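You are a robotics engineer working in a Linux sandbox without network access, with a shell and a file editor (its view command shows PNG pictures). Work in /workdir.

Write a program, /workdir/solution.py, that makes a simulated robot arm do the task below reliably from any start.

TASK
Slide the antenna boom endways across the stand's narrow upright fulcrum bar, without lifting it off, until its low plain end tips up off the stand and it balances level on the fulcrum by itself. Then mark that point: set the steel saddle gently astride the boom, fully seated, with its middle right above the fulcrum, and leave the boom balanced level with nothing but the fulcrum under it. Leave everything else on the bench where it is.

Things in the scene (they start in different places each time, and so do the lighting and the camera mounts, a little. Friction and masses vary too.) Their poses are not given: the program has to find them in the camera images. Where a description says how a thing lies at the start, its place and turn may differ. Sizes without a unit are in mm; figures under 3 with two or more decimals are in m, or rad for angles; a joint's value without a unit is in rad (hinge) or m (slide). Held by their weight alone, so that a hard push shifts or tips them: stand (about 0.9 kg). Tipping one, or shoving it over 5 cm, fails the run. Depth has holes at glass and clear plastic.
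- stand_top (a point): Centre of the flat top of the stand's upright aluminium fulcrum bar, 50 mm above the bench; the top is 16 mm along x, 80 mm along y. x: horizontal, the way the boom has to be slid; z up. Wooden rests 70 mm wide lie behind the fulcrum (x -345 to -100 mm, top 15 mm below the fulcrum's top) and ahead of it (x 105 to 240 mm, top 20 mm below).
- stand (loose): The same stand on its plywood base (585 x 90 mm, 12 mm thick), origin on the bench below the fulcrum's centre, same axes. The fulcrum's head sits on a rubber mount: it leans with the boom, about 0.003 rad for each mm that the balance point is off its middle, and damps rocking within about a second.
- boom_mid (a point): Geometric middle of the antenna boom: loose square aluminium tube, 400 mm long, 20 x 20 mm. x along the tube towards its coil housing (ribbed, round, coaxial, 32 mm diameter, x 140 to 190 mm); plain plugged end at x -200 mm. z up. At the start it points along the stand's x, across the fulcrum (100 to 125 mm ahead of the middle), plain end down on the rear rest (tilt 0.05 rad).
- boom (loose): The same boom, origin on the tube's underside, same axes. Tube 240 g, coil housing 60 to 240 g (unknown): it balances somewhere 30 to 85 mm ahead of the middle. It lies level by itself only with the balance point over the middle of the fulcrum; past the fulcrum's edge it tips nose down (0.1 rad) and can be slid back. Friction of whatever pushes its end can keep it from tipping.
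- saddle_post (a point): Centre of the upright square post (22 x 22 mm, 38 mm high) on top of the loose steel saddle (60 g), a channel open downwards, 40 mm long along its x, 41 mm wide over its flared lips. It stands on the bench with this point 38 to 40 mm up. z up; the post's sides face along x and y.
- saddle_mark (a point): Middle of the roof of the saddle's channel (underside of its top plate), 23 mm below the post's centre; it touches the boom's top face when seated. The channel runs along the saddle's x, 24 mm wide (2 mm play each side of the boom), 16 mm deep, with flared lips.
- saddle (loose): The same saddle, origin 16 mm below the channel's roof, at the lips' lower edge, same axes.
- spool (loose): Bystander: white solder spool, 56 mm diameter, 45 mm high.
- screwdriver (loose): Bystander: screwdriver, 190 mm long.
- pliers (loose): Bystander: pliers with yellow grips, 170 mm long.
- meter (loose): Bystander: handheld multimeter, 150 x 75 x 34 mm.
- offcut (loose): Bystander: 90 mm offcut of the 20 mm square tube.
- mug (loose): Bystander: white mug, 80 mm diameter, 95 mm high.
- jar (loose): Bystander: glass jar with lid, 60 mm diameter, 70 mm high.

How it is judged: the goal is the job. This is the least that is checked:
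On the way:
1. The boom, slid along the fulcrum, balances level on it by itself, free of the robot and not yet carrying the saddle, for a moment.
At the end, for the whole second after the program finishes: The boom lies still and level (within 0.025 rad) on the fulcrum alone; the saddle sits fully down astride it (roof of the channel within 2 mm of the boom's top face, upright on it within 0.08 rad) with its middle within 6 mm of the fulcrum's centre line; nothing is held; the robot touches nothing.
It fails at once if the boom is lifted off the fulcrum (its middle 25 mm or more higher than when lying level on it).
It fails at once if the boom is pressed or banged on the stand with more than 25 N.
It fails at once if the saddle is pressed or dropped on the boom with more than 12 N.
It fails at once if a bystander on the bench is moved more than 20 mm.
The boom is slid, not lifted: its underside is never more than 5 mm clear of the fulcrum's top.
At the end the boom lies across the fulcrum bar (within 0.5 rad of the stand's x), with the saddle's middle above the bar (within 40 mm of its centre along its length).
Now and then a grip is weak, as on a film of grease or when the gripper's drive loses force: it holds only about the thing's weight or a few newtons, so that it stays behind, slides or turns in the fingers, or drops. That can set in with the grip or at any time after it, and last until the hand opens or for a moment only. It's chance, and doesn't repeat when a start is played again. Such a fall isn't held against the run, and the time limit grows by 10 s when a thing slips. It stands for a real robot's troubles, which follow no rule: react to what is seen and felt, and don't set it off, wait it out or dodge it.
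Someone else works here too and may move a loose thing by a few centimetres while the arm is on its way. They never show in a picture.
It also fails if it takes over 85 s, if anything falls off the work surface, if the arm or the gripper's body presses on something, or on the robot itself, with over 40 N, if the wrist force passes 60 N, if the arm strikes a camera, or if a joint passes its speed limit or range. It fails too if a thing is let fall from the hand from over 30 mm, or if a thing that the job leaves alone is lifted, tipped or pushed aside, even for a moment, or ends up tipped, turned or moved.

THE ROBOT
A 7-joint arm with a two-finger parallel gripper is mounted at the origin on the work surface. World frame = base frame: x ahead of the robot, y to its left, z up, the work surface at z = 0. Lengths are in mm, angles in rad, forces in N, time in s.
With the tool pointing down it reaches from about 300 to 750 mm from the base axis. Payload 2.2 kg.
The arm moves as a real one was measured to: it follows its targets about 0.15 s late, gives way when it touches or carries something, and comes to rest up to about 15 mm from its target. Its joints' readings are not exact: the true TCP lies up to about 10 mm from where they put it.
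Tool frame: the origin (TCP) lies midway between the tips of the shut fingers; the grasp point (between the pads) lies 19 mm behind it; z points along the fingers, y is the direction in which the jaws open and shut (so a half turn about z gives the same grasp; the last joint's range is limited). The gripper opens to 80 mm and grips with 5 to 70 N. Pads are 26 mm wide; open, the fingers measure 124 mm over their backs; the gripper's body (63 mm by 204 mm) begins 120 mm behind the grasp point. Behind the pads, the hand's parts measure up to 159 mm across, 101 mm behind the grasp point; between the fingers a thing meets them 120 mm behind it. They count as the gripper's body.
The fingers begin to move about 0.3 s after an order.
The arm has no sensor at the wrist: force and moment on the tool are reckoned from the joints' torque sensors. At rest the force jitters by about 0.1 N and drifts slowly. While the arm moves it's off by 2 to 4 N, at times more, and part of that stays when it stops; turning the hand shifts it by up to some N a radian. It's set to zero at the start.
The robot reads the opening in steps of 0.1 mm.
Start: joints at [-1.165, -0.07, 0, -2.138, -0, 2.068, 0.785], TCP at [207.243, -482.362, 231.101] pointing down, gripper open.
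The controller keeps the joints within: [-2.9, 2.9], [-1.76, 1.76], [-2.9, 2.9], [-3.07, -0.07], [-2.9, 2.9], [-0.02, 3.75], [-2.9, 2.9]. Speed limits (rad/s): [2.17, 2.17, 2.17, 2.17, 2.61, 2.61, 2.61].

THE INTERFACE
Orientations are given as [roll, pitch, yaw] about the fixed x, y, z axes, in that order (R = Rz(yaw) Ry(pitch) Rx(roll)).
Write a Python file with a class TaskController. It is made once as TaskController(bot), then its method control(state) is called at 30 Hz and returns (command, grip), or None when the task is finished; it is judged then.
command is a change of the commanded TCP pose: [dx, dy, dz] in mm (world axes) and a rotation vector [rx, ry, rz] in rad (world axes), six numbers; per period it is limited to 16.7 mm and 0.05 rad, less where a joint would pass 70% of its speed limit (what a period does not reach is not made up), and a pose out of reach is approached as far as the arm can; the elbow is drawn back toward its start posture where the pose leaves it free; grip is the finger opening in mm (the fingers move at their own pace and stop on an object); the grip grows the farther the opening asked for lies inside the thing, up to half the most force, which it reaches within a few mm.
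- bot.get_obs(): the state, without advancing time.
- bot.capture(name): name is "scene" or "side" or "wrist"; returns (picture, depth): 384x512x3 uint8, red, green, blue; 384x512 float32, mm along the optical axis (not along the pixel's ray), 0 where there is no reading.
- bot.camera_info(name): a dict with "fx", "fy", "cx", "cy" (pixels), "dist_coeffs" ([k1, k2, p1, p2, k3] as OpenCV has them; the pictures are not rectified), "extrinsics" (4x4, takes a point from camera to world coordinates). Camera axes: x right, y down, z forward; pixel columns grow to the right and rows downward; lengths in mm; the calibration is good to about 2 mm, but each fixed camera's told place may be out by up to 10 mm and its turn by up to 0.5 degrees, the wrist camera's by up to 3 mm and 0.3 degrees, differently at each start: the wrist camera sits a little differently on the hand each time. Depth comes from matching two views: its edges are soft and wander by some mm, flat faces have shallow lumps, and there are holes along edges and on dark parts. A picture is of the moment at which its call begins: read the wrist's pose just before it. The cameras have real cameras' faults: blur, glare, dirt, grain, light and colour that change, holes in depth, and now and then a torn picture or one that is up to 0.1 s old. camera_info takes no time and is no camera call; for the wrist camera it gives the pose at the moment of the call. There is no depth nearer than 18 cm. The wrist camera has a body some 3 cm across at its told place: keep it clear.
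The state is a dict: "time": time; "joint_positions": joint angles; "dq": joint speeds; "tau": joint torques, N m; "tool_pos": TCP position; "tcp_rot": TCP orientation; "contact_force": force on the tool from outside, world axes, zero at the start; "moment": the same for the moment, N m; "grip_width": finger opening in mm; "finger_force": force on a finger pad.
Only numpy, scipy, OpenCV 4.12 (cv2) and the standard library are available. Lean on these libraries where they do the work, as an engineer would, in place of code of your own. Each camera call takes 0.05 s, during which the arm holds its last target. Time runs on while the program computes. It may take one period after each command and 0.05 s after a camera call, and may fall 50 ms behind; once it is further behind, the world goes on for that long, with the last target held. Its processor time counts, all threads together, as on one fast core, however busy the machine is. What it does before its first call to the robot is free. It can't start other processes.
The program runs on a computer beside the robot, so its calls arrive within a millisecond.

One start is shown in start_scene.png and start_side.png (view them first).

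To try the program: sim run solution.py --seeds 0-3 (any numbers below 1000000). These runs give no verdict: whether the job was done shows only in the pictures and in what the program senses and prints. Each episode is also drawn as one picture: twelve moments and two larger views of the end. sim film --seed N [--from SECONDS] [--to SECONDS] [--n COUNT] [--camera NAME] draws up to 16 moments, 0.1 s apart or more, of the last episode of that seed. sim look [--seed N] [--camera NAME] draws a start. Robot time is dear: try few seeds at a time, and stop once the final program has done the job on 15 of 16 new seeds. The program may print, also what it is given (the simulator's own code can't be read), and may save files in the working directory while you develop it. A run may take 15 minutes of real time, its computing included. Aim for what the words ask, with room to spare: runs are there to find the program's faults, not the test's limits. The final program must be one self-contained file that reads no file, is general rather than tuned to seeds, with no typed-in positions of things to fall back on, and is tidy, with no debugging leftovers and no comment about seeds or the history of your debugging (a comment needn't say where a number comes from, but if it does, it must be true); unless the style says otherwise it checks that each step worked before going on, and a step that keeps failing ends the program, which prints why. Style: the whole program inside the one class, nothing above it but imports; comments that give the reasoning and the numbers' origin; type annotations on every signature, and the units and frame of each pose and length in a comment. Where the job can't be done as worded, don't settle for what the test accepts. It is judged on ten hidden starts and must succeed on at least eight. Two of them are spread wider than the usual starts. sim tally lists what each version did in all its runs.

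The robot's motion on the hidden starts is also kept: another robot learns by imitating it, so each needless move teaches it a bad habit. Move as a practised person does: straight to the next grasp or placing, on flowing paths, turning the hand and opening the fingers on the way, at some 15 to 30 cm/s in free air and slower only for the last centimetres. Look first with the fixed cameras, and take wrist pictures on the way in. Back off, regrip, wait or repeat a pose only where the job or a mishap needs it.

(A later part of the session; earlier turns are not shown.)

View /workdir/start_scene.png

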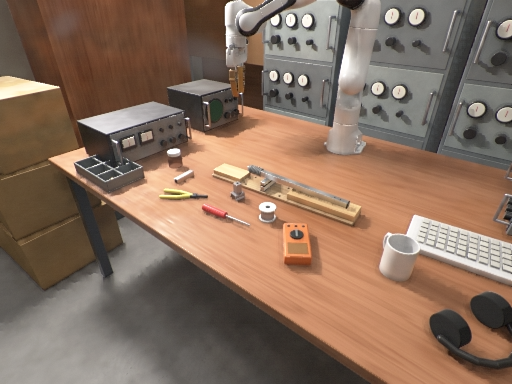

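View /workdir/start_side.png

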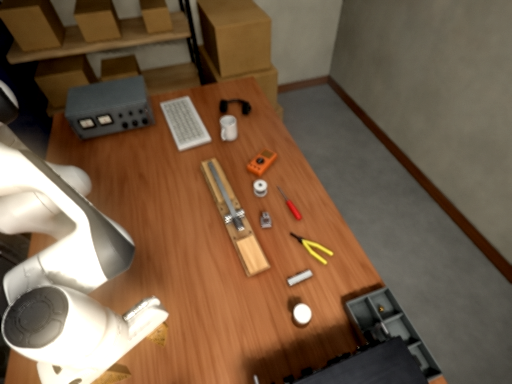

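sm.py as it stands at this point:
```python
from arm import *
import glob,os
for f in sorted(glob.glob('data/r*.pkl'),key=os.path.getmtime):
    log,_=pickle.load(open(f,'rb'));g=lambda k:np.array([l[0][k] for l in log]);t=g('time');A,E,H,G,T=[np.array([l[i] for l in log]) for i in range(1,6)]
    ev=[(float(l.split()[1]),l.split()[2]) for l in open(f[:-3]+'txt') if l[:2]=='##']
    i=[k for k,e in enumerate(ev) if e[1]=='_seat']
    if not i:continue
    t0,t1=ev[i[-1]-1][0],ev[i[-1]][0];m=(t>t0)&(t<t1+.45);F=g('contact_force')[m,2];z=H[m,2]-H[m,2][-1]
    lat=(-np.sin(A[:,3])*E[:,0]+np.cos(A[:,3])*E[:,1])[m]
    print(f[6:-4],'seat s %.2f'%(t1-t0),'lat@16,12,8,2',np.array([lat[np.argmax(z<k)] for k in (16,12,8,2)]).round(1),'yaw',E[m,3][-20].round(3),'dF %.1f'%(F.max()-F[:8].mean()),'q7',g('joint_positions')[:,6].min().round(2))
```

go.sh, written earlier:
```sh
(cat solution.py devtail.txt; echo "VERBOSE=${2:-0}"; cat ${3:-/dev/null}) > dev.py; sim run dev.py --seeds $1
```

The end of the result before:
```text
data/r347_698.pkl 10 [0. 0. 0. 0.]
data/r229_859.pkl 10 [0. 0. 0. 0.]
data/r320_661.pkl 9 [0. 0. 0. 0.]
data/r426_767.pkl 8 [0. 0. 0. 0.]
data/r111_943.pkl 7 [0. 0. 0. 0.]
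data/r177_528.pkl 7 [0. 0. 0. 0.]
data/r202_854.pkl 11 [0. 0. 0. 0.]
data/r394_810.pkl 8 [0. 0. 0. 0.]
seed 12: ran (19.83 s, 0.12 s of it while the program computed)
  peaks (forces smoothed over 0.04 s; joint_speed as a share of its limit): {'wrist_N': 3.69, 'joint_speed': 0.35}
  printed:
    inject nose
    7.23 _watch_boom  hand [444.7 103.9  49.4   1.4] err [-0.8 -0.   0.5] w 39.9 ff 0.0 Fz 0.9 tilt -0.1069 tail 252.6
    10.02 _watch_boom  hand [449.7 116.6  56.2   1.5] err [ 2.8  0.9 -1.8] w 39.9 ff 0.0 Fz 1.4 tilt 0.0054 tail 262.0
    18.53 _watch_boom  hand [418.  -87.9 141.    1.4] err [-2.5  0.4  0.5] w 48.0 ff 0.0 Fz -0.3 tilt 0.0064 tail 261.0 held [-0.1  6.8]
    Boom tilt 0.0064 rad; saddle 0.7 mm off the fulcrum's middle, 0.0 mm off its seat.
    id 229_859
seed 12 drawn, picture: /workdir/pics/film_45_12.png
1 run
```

```bash
cd /workdir; sim run solution.py --seeds 100-115 | sed 's/(forces smoothed[^)]*)//'
```

```text
seed 100: ran (22.22 s, 0.12 s of it while the program computed)
  peaks : {'wrist_N': 2.97, 'joint_speed': 0.41}
  printed:
    Boom tilt 0.0077 rad; saddle 0.9 mm off the fulcrum's middle, -0.0 mm off its seat.
seed 101: ran (21.62 s, 0.12 s of it while the program computed)
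  peaks : {'wrist_N': 4.91, 'joint_speed': 0.46}
  printed:
    A lip of the saddle caught on the boom.
    Boom tilt 0.0060 rad; saddle 0.7 mm off the fulcrum's middle, 0.3 mm off its seat.
seed 102: ran (27.67 s, 0.12 s of it while the program computed)
  peaks : {'wrist_N': 4.02, 'joint_speed': 0.37}; upsets: ['saddle was moved 26 mm at 13.3 s']
  printed:
    The saddle cannot be seated as things are; putting it back.
    Boom tilt 0.0058 rad; saddle 0.3 mm off the fulcrum's middle, 0.2 mm off its seat.
seed 103: ran (25.28 s, 0.12 s of it while the program computed)
  peaks : {'wrist_N': 3.34, 'joint_speed': 0.5}; upsets: ['saddle was moved 18 mm at 15.8 s']
  printed:
    Boom tilt 0.0018 rad; saddle 0.1 mm off the fulcrum's middle, 0.1 mm off its seat.
seed 104: ran (19.07 s, 0.12 s of it while the program computed)
  peaks : {'wrist_N': 3.0, 'joint_speed': 0.38}
  printed:
    Boom tilt 0.0003 rad; saddle -0.3 mm off the fulcrum's middle, 0.3 mm off its seat.
seed 105: ran (22.47 s, 0.12 s of it while the program computed)
  peaks : {'wrist_N': 4.33, 'joint_speed': 0.51}; upsets: ['saddle was moved 29 mm at 13.0 s']
  printed:
    Boom tilt -0.0010 rad; saddle 0.3 mm off the fulcrum's middle, 0.1 mm off its seat.
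seed 106: ran (17.44 s, 0.12 s of it while the program computed)
  peaks : {'wrist_N': 3.37, 'joint_speed': 0.44}
  printed:
    Boom tilt 0.0005 rad; saddle 0.6 mm off the fulcrum's middle, 0.4 mm off its seat.
seed 107: ran (23.15 s, 0.1 s of it while the program computed)
  peaks : {'wrist_N': 4.03, 'joint_speed': 0.37}
  printed:
    Boom tilt -0.0008 rad; saddle 0.3 mm off the fulcrum's middle, 0.0 mm off its seat.
seed 108: ran (21.82 s, 0.12 s of it while the program computed)
  peaks : {'wrist_N': 3.39, 'joint_speed': 0.35}; upsets: ['saddle was moved 27 mm at 12.5 s']
  printed:
    Boom tilt 0.0017 rad; saddle 0.3 mm off the fulcrum's middle, 0.2 mm off its seat.
seed 109: ran (25.3 s, 0.12 s of it while the program computed)
  peaks : {'wrist_N': 3.14, 'joint_speed': 0.5}
  printed:
    The saddle cannot be seated as things are; putting it back.
    Boom tilt 0.0013 rad; saddle 0.2 mm off the fulcrum's middle, 0.1 mm off its seat.
seed 110: ran (20.72 s, 0.12 s of it while the program computed)
  peaks : {'wrist_N': 3.19, 'joint_speed': 0.36}
  printed:
    Boom tilt -0.0012 rad; saddle 1.0 mm off the fulcrum's middle, 0.3 mm off its seat.
seed 111: ran (28.95 s, 0.12 s of it while the program computed)
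  peaks : {'wrist_N': 3.32, 'joint_speed': 0.33}
  printed:
    The saddle cannot be seated as things are; putting it back.
    Boom tilt -0.0008 rad; saddle 0.9 mm off the fulcrum's middle, 0.2 mm off its seat.
seed 112: ran (21.05 s, 0.13 s of it while the program computed)
  peaks : {'wrist_N': 3.55, 'joint_speed': 0.4}
  printed:
    Boom tilt -0.0045 rad; saddle 0.7 mm off the fulcrum's middle, -0.0 mm off its seat.
seed 113: ran (22.02 s, 0.12 s of it while the program computed)
  peaks : {'wrist_N': 4.23, 'joint_speed': 0.42}
  printed:
    Boom tilt 0.0017 rad; saddle 0.2 mm off the fulcrum's middle, 0.3 mm off its seat.
seed 114: ran (27.59 s, 0.12 s of it while the program computed)
  peaks : {'wrist_N': 3.68, 'joint_speed': 0.34}
  printed:
    Boom tilt 0.0049 rad; saddle -0.0 mm off the fulcrum's middle, -0.1 mm off its seat.
seed 115: ran (25.08 s, 0.12 s of it while the program computed)
  peaks : {'wrist_N': 3.93, 'joint_speed': 0.47}
  printed:
    Boom tilt -0.0006 rad; saddle 0.2 mm off the fulcrum's middle, 0.3 mm off its seat.
seed 100 drawn, picture: /workdir/pics/film_61_100.png
seed 101 drawn, picture: /workdir/pics/film_61_101.png
seed 102 drawn, picture: /workdir/pics/film_61_102.png
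seed 103 drawn, picture: /workdir/pics/film_61_103.png
seed 104 drawn, picture: /workdir/pics/film_61_104.png
seed 105 drawn, picture: /workdir/pics/film_61_105.png
seed 106 drawn, picture: /workdir/pics/film_61_106.png
seed 107 drawn, picture: /workdir/pics/film_61_107.png
seed 108 drawn, picture: /workdir/pics/film_61_108.png
seed 109 drawn, picture: /workdir/pics/film_61_109.png
seed 110 drawn, picture: /workdir/pics/film_61_110.png
seed 111 drawn, picture: /workdir/pics/film_61_111.png
seed 112 drawn, picture: /workdir/pics/film_61_112.png
seed 113 drawn, picture: /workdir/pics/film_61_113.png
seed 114 drawn, picture: /workdir/pics/film_61_114.png
seed 115 drawn, picture: /workdir/pics/film_61_115.png
16 run
```

```bash
cd /workdir; sim tally | tail -3; sim film --seed 109 --from 12 --to 19.5 --n 16 --camera wrist; sim film --seed 102 --from 14.8 --to 19.3 --n 16 --camera wrist; python3 - <<'E'
import cv2,numpy as np
ims=[]
for s in range(100,116):
    im=cv2.imread(f'pics/film_61_{s}.png');ims.append(np.hstack([im[675:1035,190:410],cv2.resize(im[510:630,1010:1140],(390,360),interpolation=2)]))
cv2.imwrite('pics/w.png',np.vstack([np.hstack(ims[i:i+4]) for i in range(0,16,4)]))
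E
rm data/r*; for s in 101-102 109 111; do bash go.sh $s | grep -v -e _watch -e drawn| cut -c1-190; done
```

View /workdir/pics/w.png

```text
version 7, dev.py: 8 runs, on seeds 10-17; peak wrist force 6 N, highest fall 56 mm, largest shift of a thing to be left alone 0 mm
version 8, dev.py: 1 runs, on seeds 12; peak wrist force 4 N, highest fall 0 mm, largest shift of a thing to be left alone 0 mm
version 9, solution.py as it stands: 16 runs, on seeds 100-115; peak wrist force 5 N, highest fall 0 mm, largest shift of a thing to be left alone 0 mm
picture: /workdir/pics/part_2_109.png
picture: /workdir/pics/part_3_102.png
seed 101: ran (20.17 s, 0.17 s of it while the program computed)
  peaks (forces smoothed over 0.04 s; joint_speed as a share of its limit): {'wrist_N': 3.36, 'joint_speed': 0.46}
  printed:
    Boom tilt 0.0062 rad; saddle 0.2 mm off the fulcrum's middle, 0.3 mm off its seat.
    id 508_30
seed 102: ran (22.81 s, 0.12 s of it while the program computed)
  peaks (forces smoothed over 0.04 s; joint_speed as a share of its limit): {'wrist_N': 4.02, 'joint_speed': 0.37}; upsets: ['saddle was moved 26 mm at 13.3 s']
  printed:
    Boom tilt 0.0062 rad; saddle -0.2 mm off the fulcrum's middle, 0.1 mm off its seat.
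    id 458_600
2 run
seed 109: ran (19.46 s, 0.12 s of it while the program computed)
  peaks (forces smoothed over 0.04 s; joint_speed as a share of its limit): {'wrist_N': 3.14, 'joint_speed': 0.5}
  printed:
    Boom tilt -0.0073 rad; saddle 0.5 mm off the fulcrum's middle, -0.0 mm off its seat.
    id 345_964
1 run
seed 111: ran (25.4 s, 0.2 s of it while the program computed)
  peaks (forces smoothed over 0.04 s; joint_speed as a share of its limit): {'wrist_N': 3.28, 'joint_speed': 0.34}
  printed:
    Boom tilt -0.0004 rad; saddle 0.8 mm off the fulcrum's middle, 0.3 mm off its seat.
    id 261_961
1 run
```

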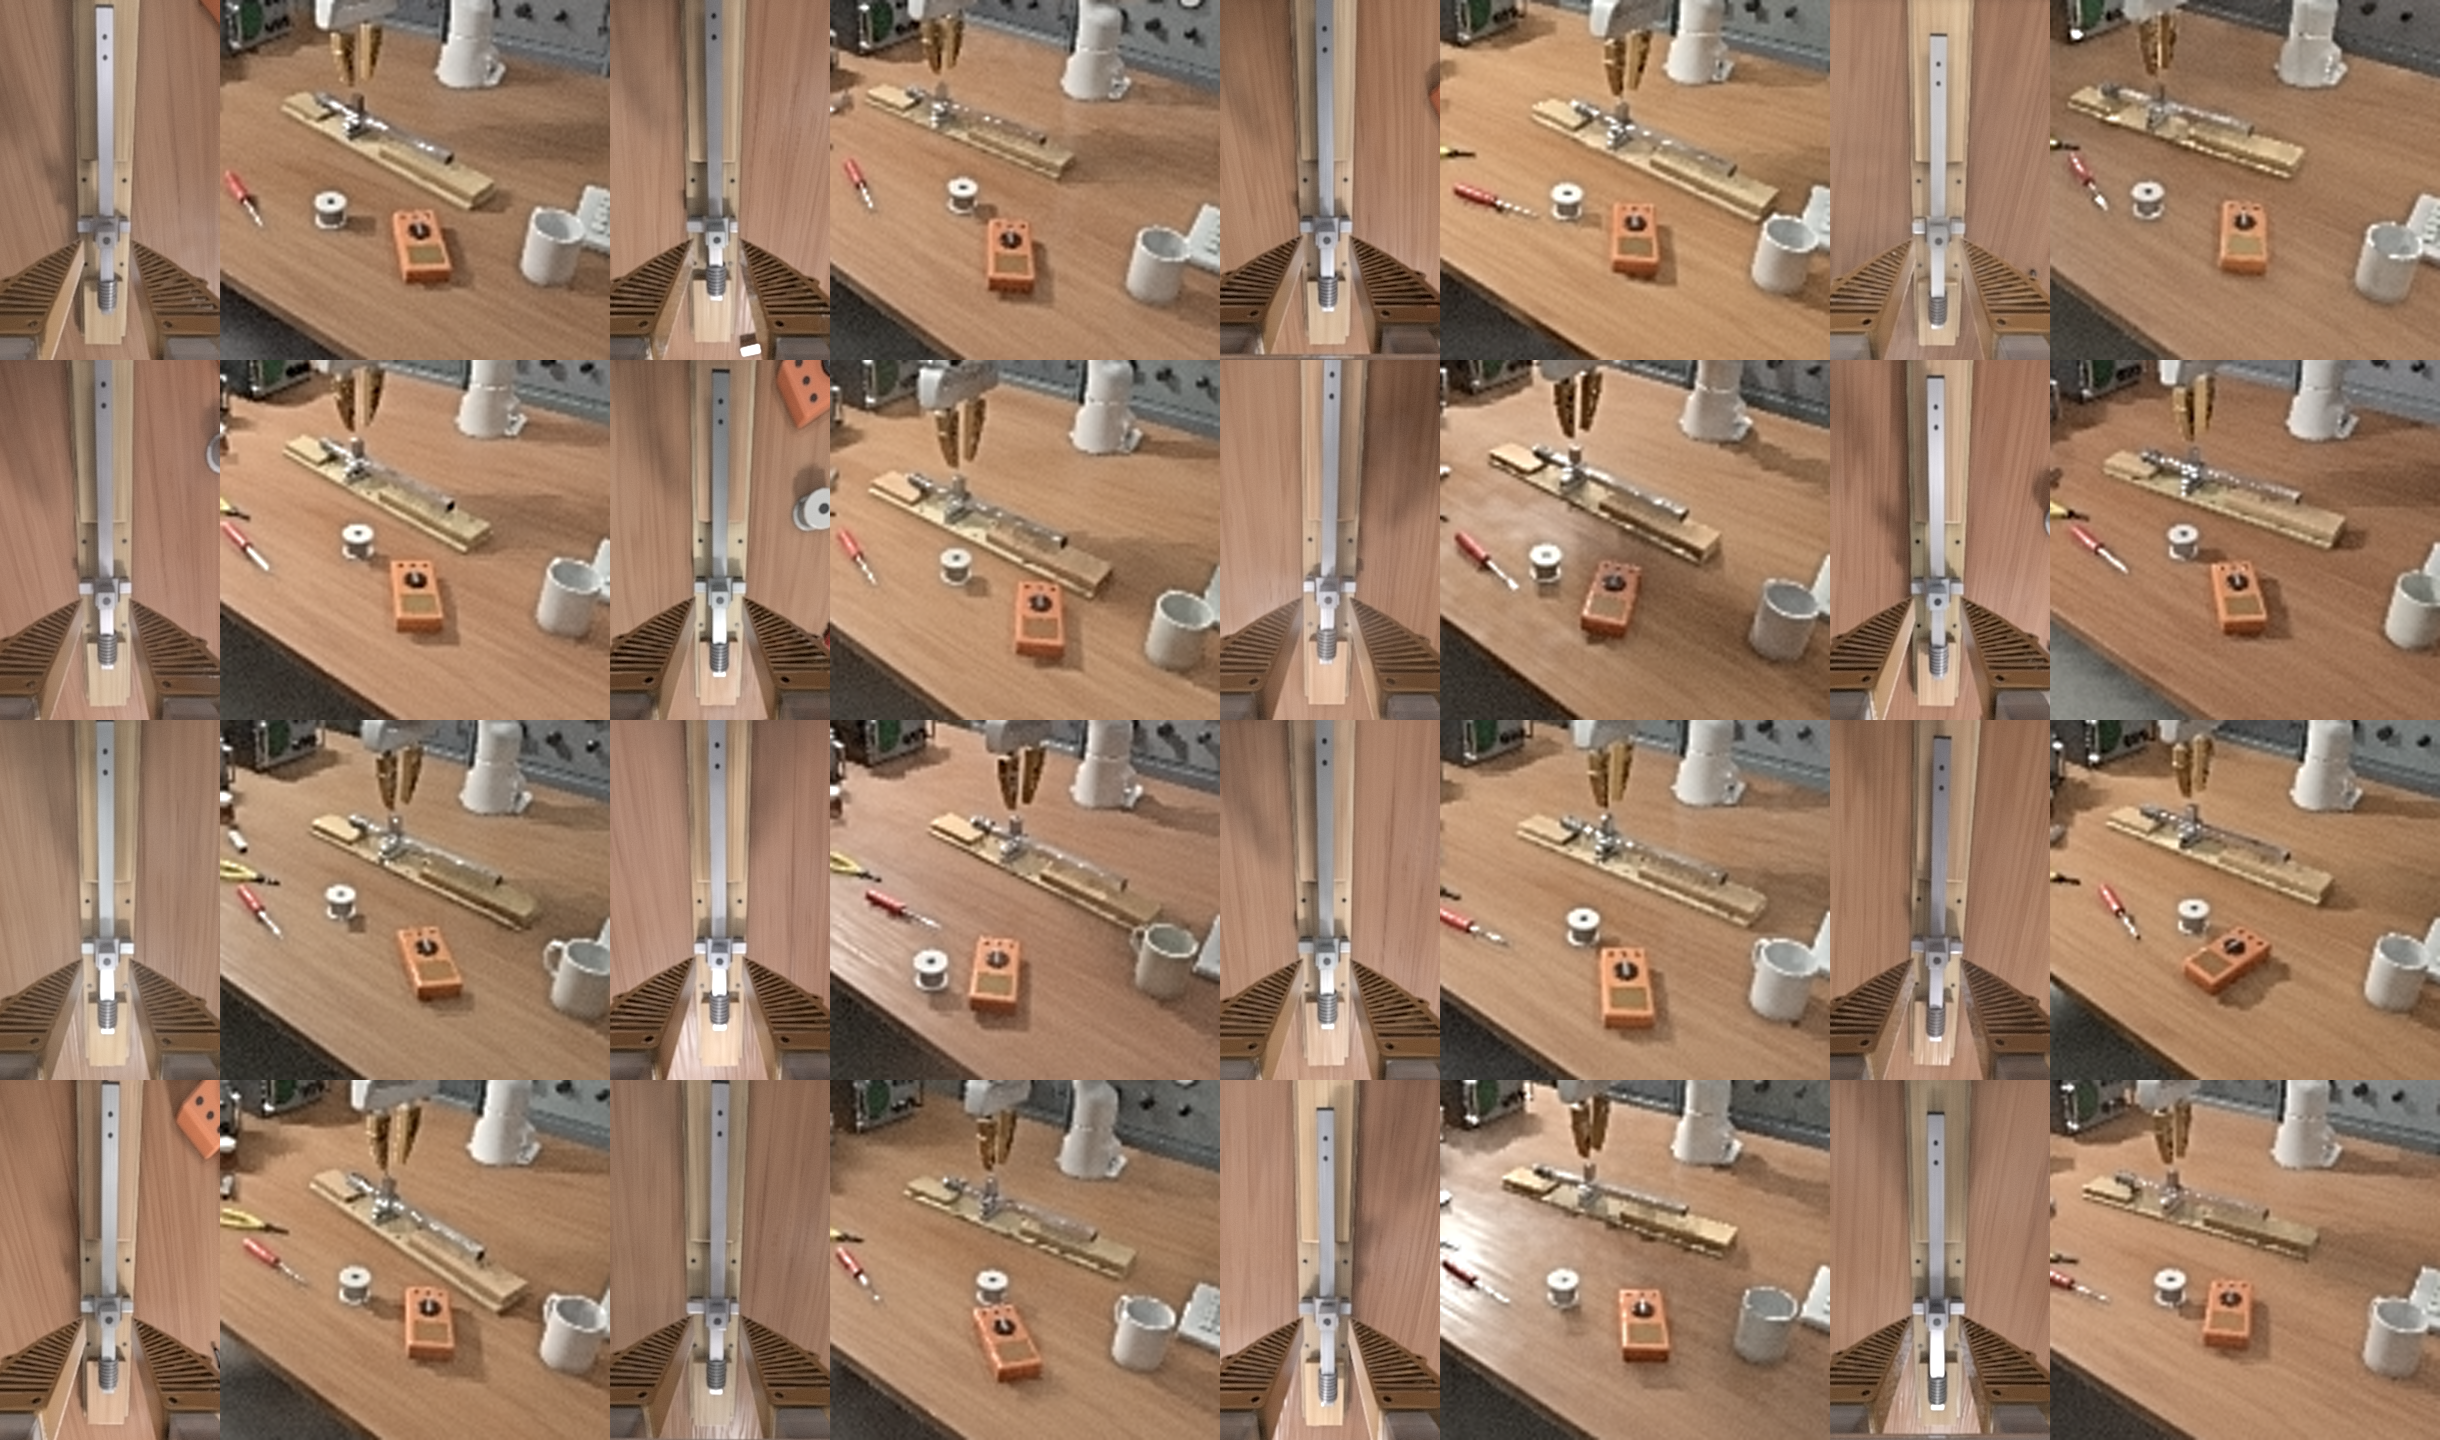

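View /workdir/pics/part_3_102.png

View /workdir/pics/part_2_109.png

```bash
cd /workdir; python3 sm.py; for f in data/r*.txt; do grep -v '^##' $f | grep -o 'held \[.*\]' | tr -d '[]' | awk '{if($3>m)m=$3; if(!n||$3<n)n=$3}END{print "hang range",n,m}'; done; python3 - <<'E'
import ast
t=ast.parse(open('solution.py').read());print({type(n).__name__ for n in t.body})
print([f.name for f in ast.walk(t) if isinstance(f,ast.FunctionDef) and (f.returns is None or any(a.annotation is None and a.arg!='self' for a in f.args.args))])
E
grep -n -i -e seed -e debug -e pickle solution.py; sim tally
```

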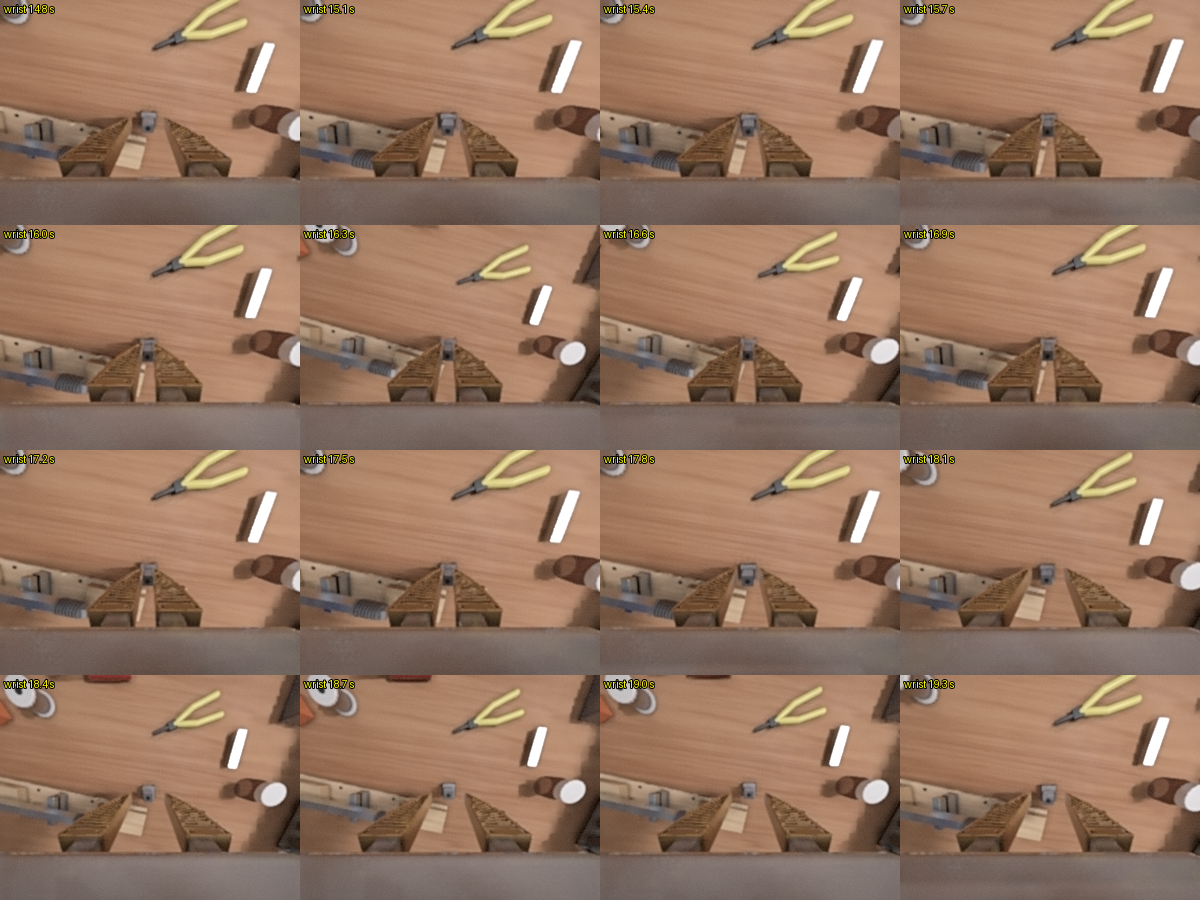

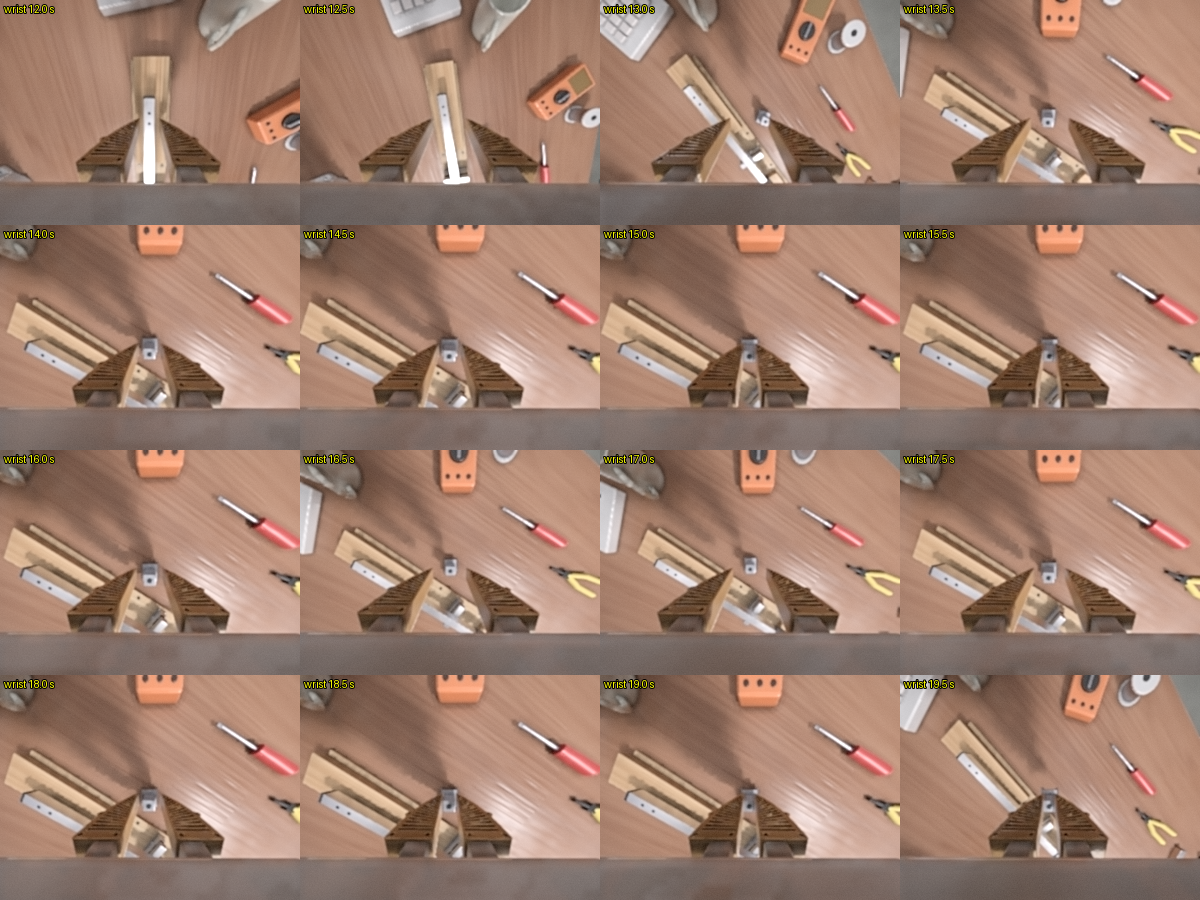

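```text
508_30 seat s 1.55 lat@16,12,8,2 [-0.7 -0.6 -0.1  0.1] yaw -0.001 dF 1.2 q7 -1.2
458_600 seat s 1.51 lat@16,12,8,2 [-0.7 -0.2  0.1  0.1] yaw 0.009 dF 0.8 q7 -0.59
345_964 seat s 1.59 lat@16,12,8,2 [ 0.4 -0.4 -0.1  0.3] yaw 0.0 dF 0.9 q7 -0.66
261_961 seat s 1.52 lat@16,12,8,2 [-0.1 -0.7 -0.3  0.3] yaw -0.027 dF 0.2 q7 -1.16
hang range 6.462 6.651
hang range 6.14 6.363
hang range 5.525 5.664
hang range 7.636 7.81
{'ClassDef', 'ImportFrom', 'Import'}
[]
version 1, dump.py: 12 runs, on seeds 0-11; peak wrist force 0 N, highest fall 0 mm, largest shift of a thing to be left alone 0 mm
version 2, ex1.py: 2 runs, on seeds 0-1; peak wrist force 2 N, highest fall 0 mm, largest shift of a thing to be left alone 0 mm
version 3, dev.py: 2 runs, on seeds 0-1; peak wrist force 7 N, highest fall 0 mm, largest shift of a thing to be left alone 0 mm
version 4, dev.py: 4 runs, on seeds 0-3; peak wrist force 10 N, highest fall 0 mm, largest shift of a thing to be left alone 0 mm
version 5, dev.py: 8 runs, on seeds 2-9; peak wrist force 10 N, highest fall 4 mm, largest shift of a thing to be left alone 0 mm
version 6, dev.py: 8 runs, on seeds 10-17; peak wrist force 4 N, highest fall 0 mm, largest shift of a thing to be left alone 0 mm
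version 7, dev.py: 8 runs, on seeds 10-17; peak wrist force 6 N, highest fall 56 mm, largest shift of a thing to be left alone 0 mm
version 8, dev.py: 1 runs, on seeds 12; peak wrist force 4 N, highest fall 0 mm, largest shift of a thing to be left alone 0 mm
version 9, solution.py as it stands: 16 runs, on seeds 100-115; peak wrist force 5 N, highest fall 0 mm, largest shift of a thing to be left alone 0 mm
version 10, dev.py: 4 runs, on seeds 101-102,109,111; peak wrist force 4 N, highest fall 0 mm, largest shift of a thing to be left alone 0 mm
```

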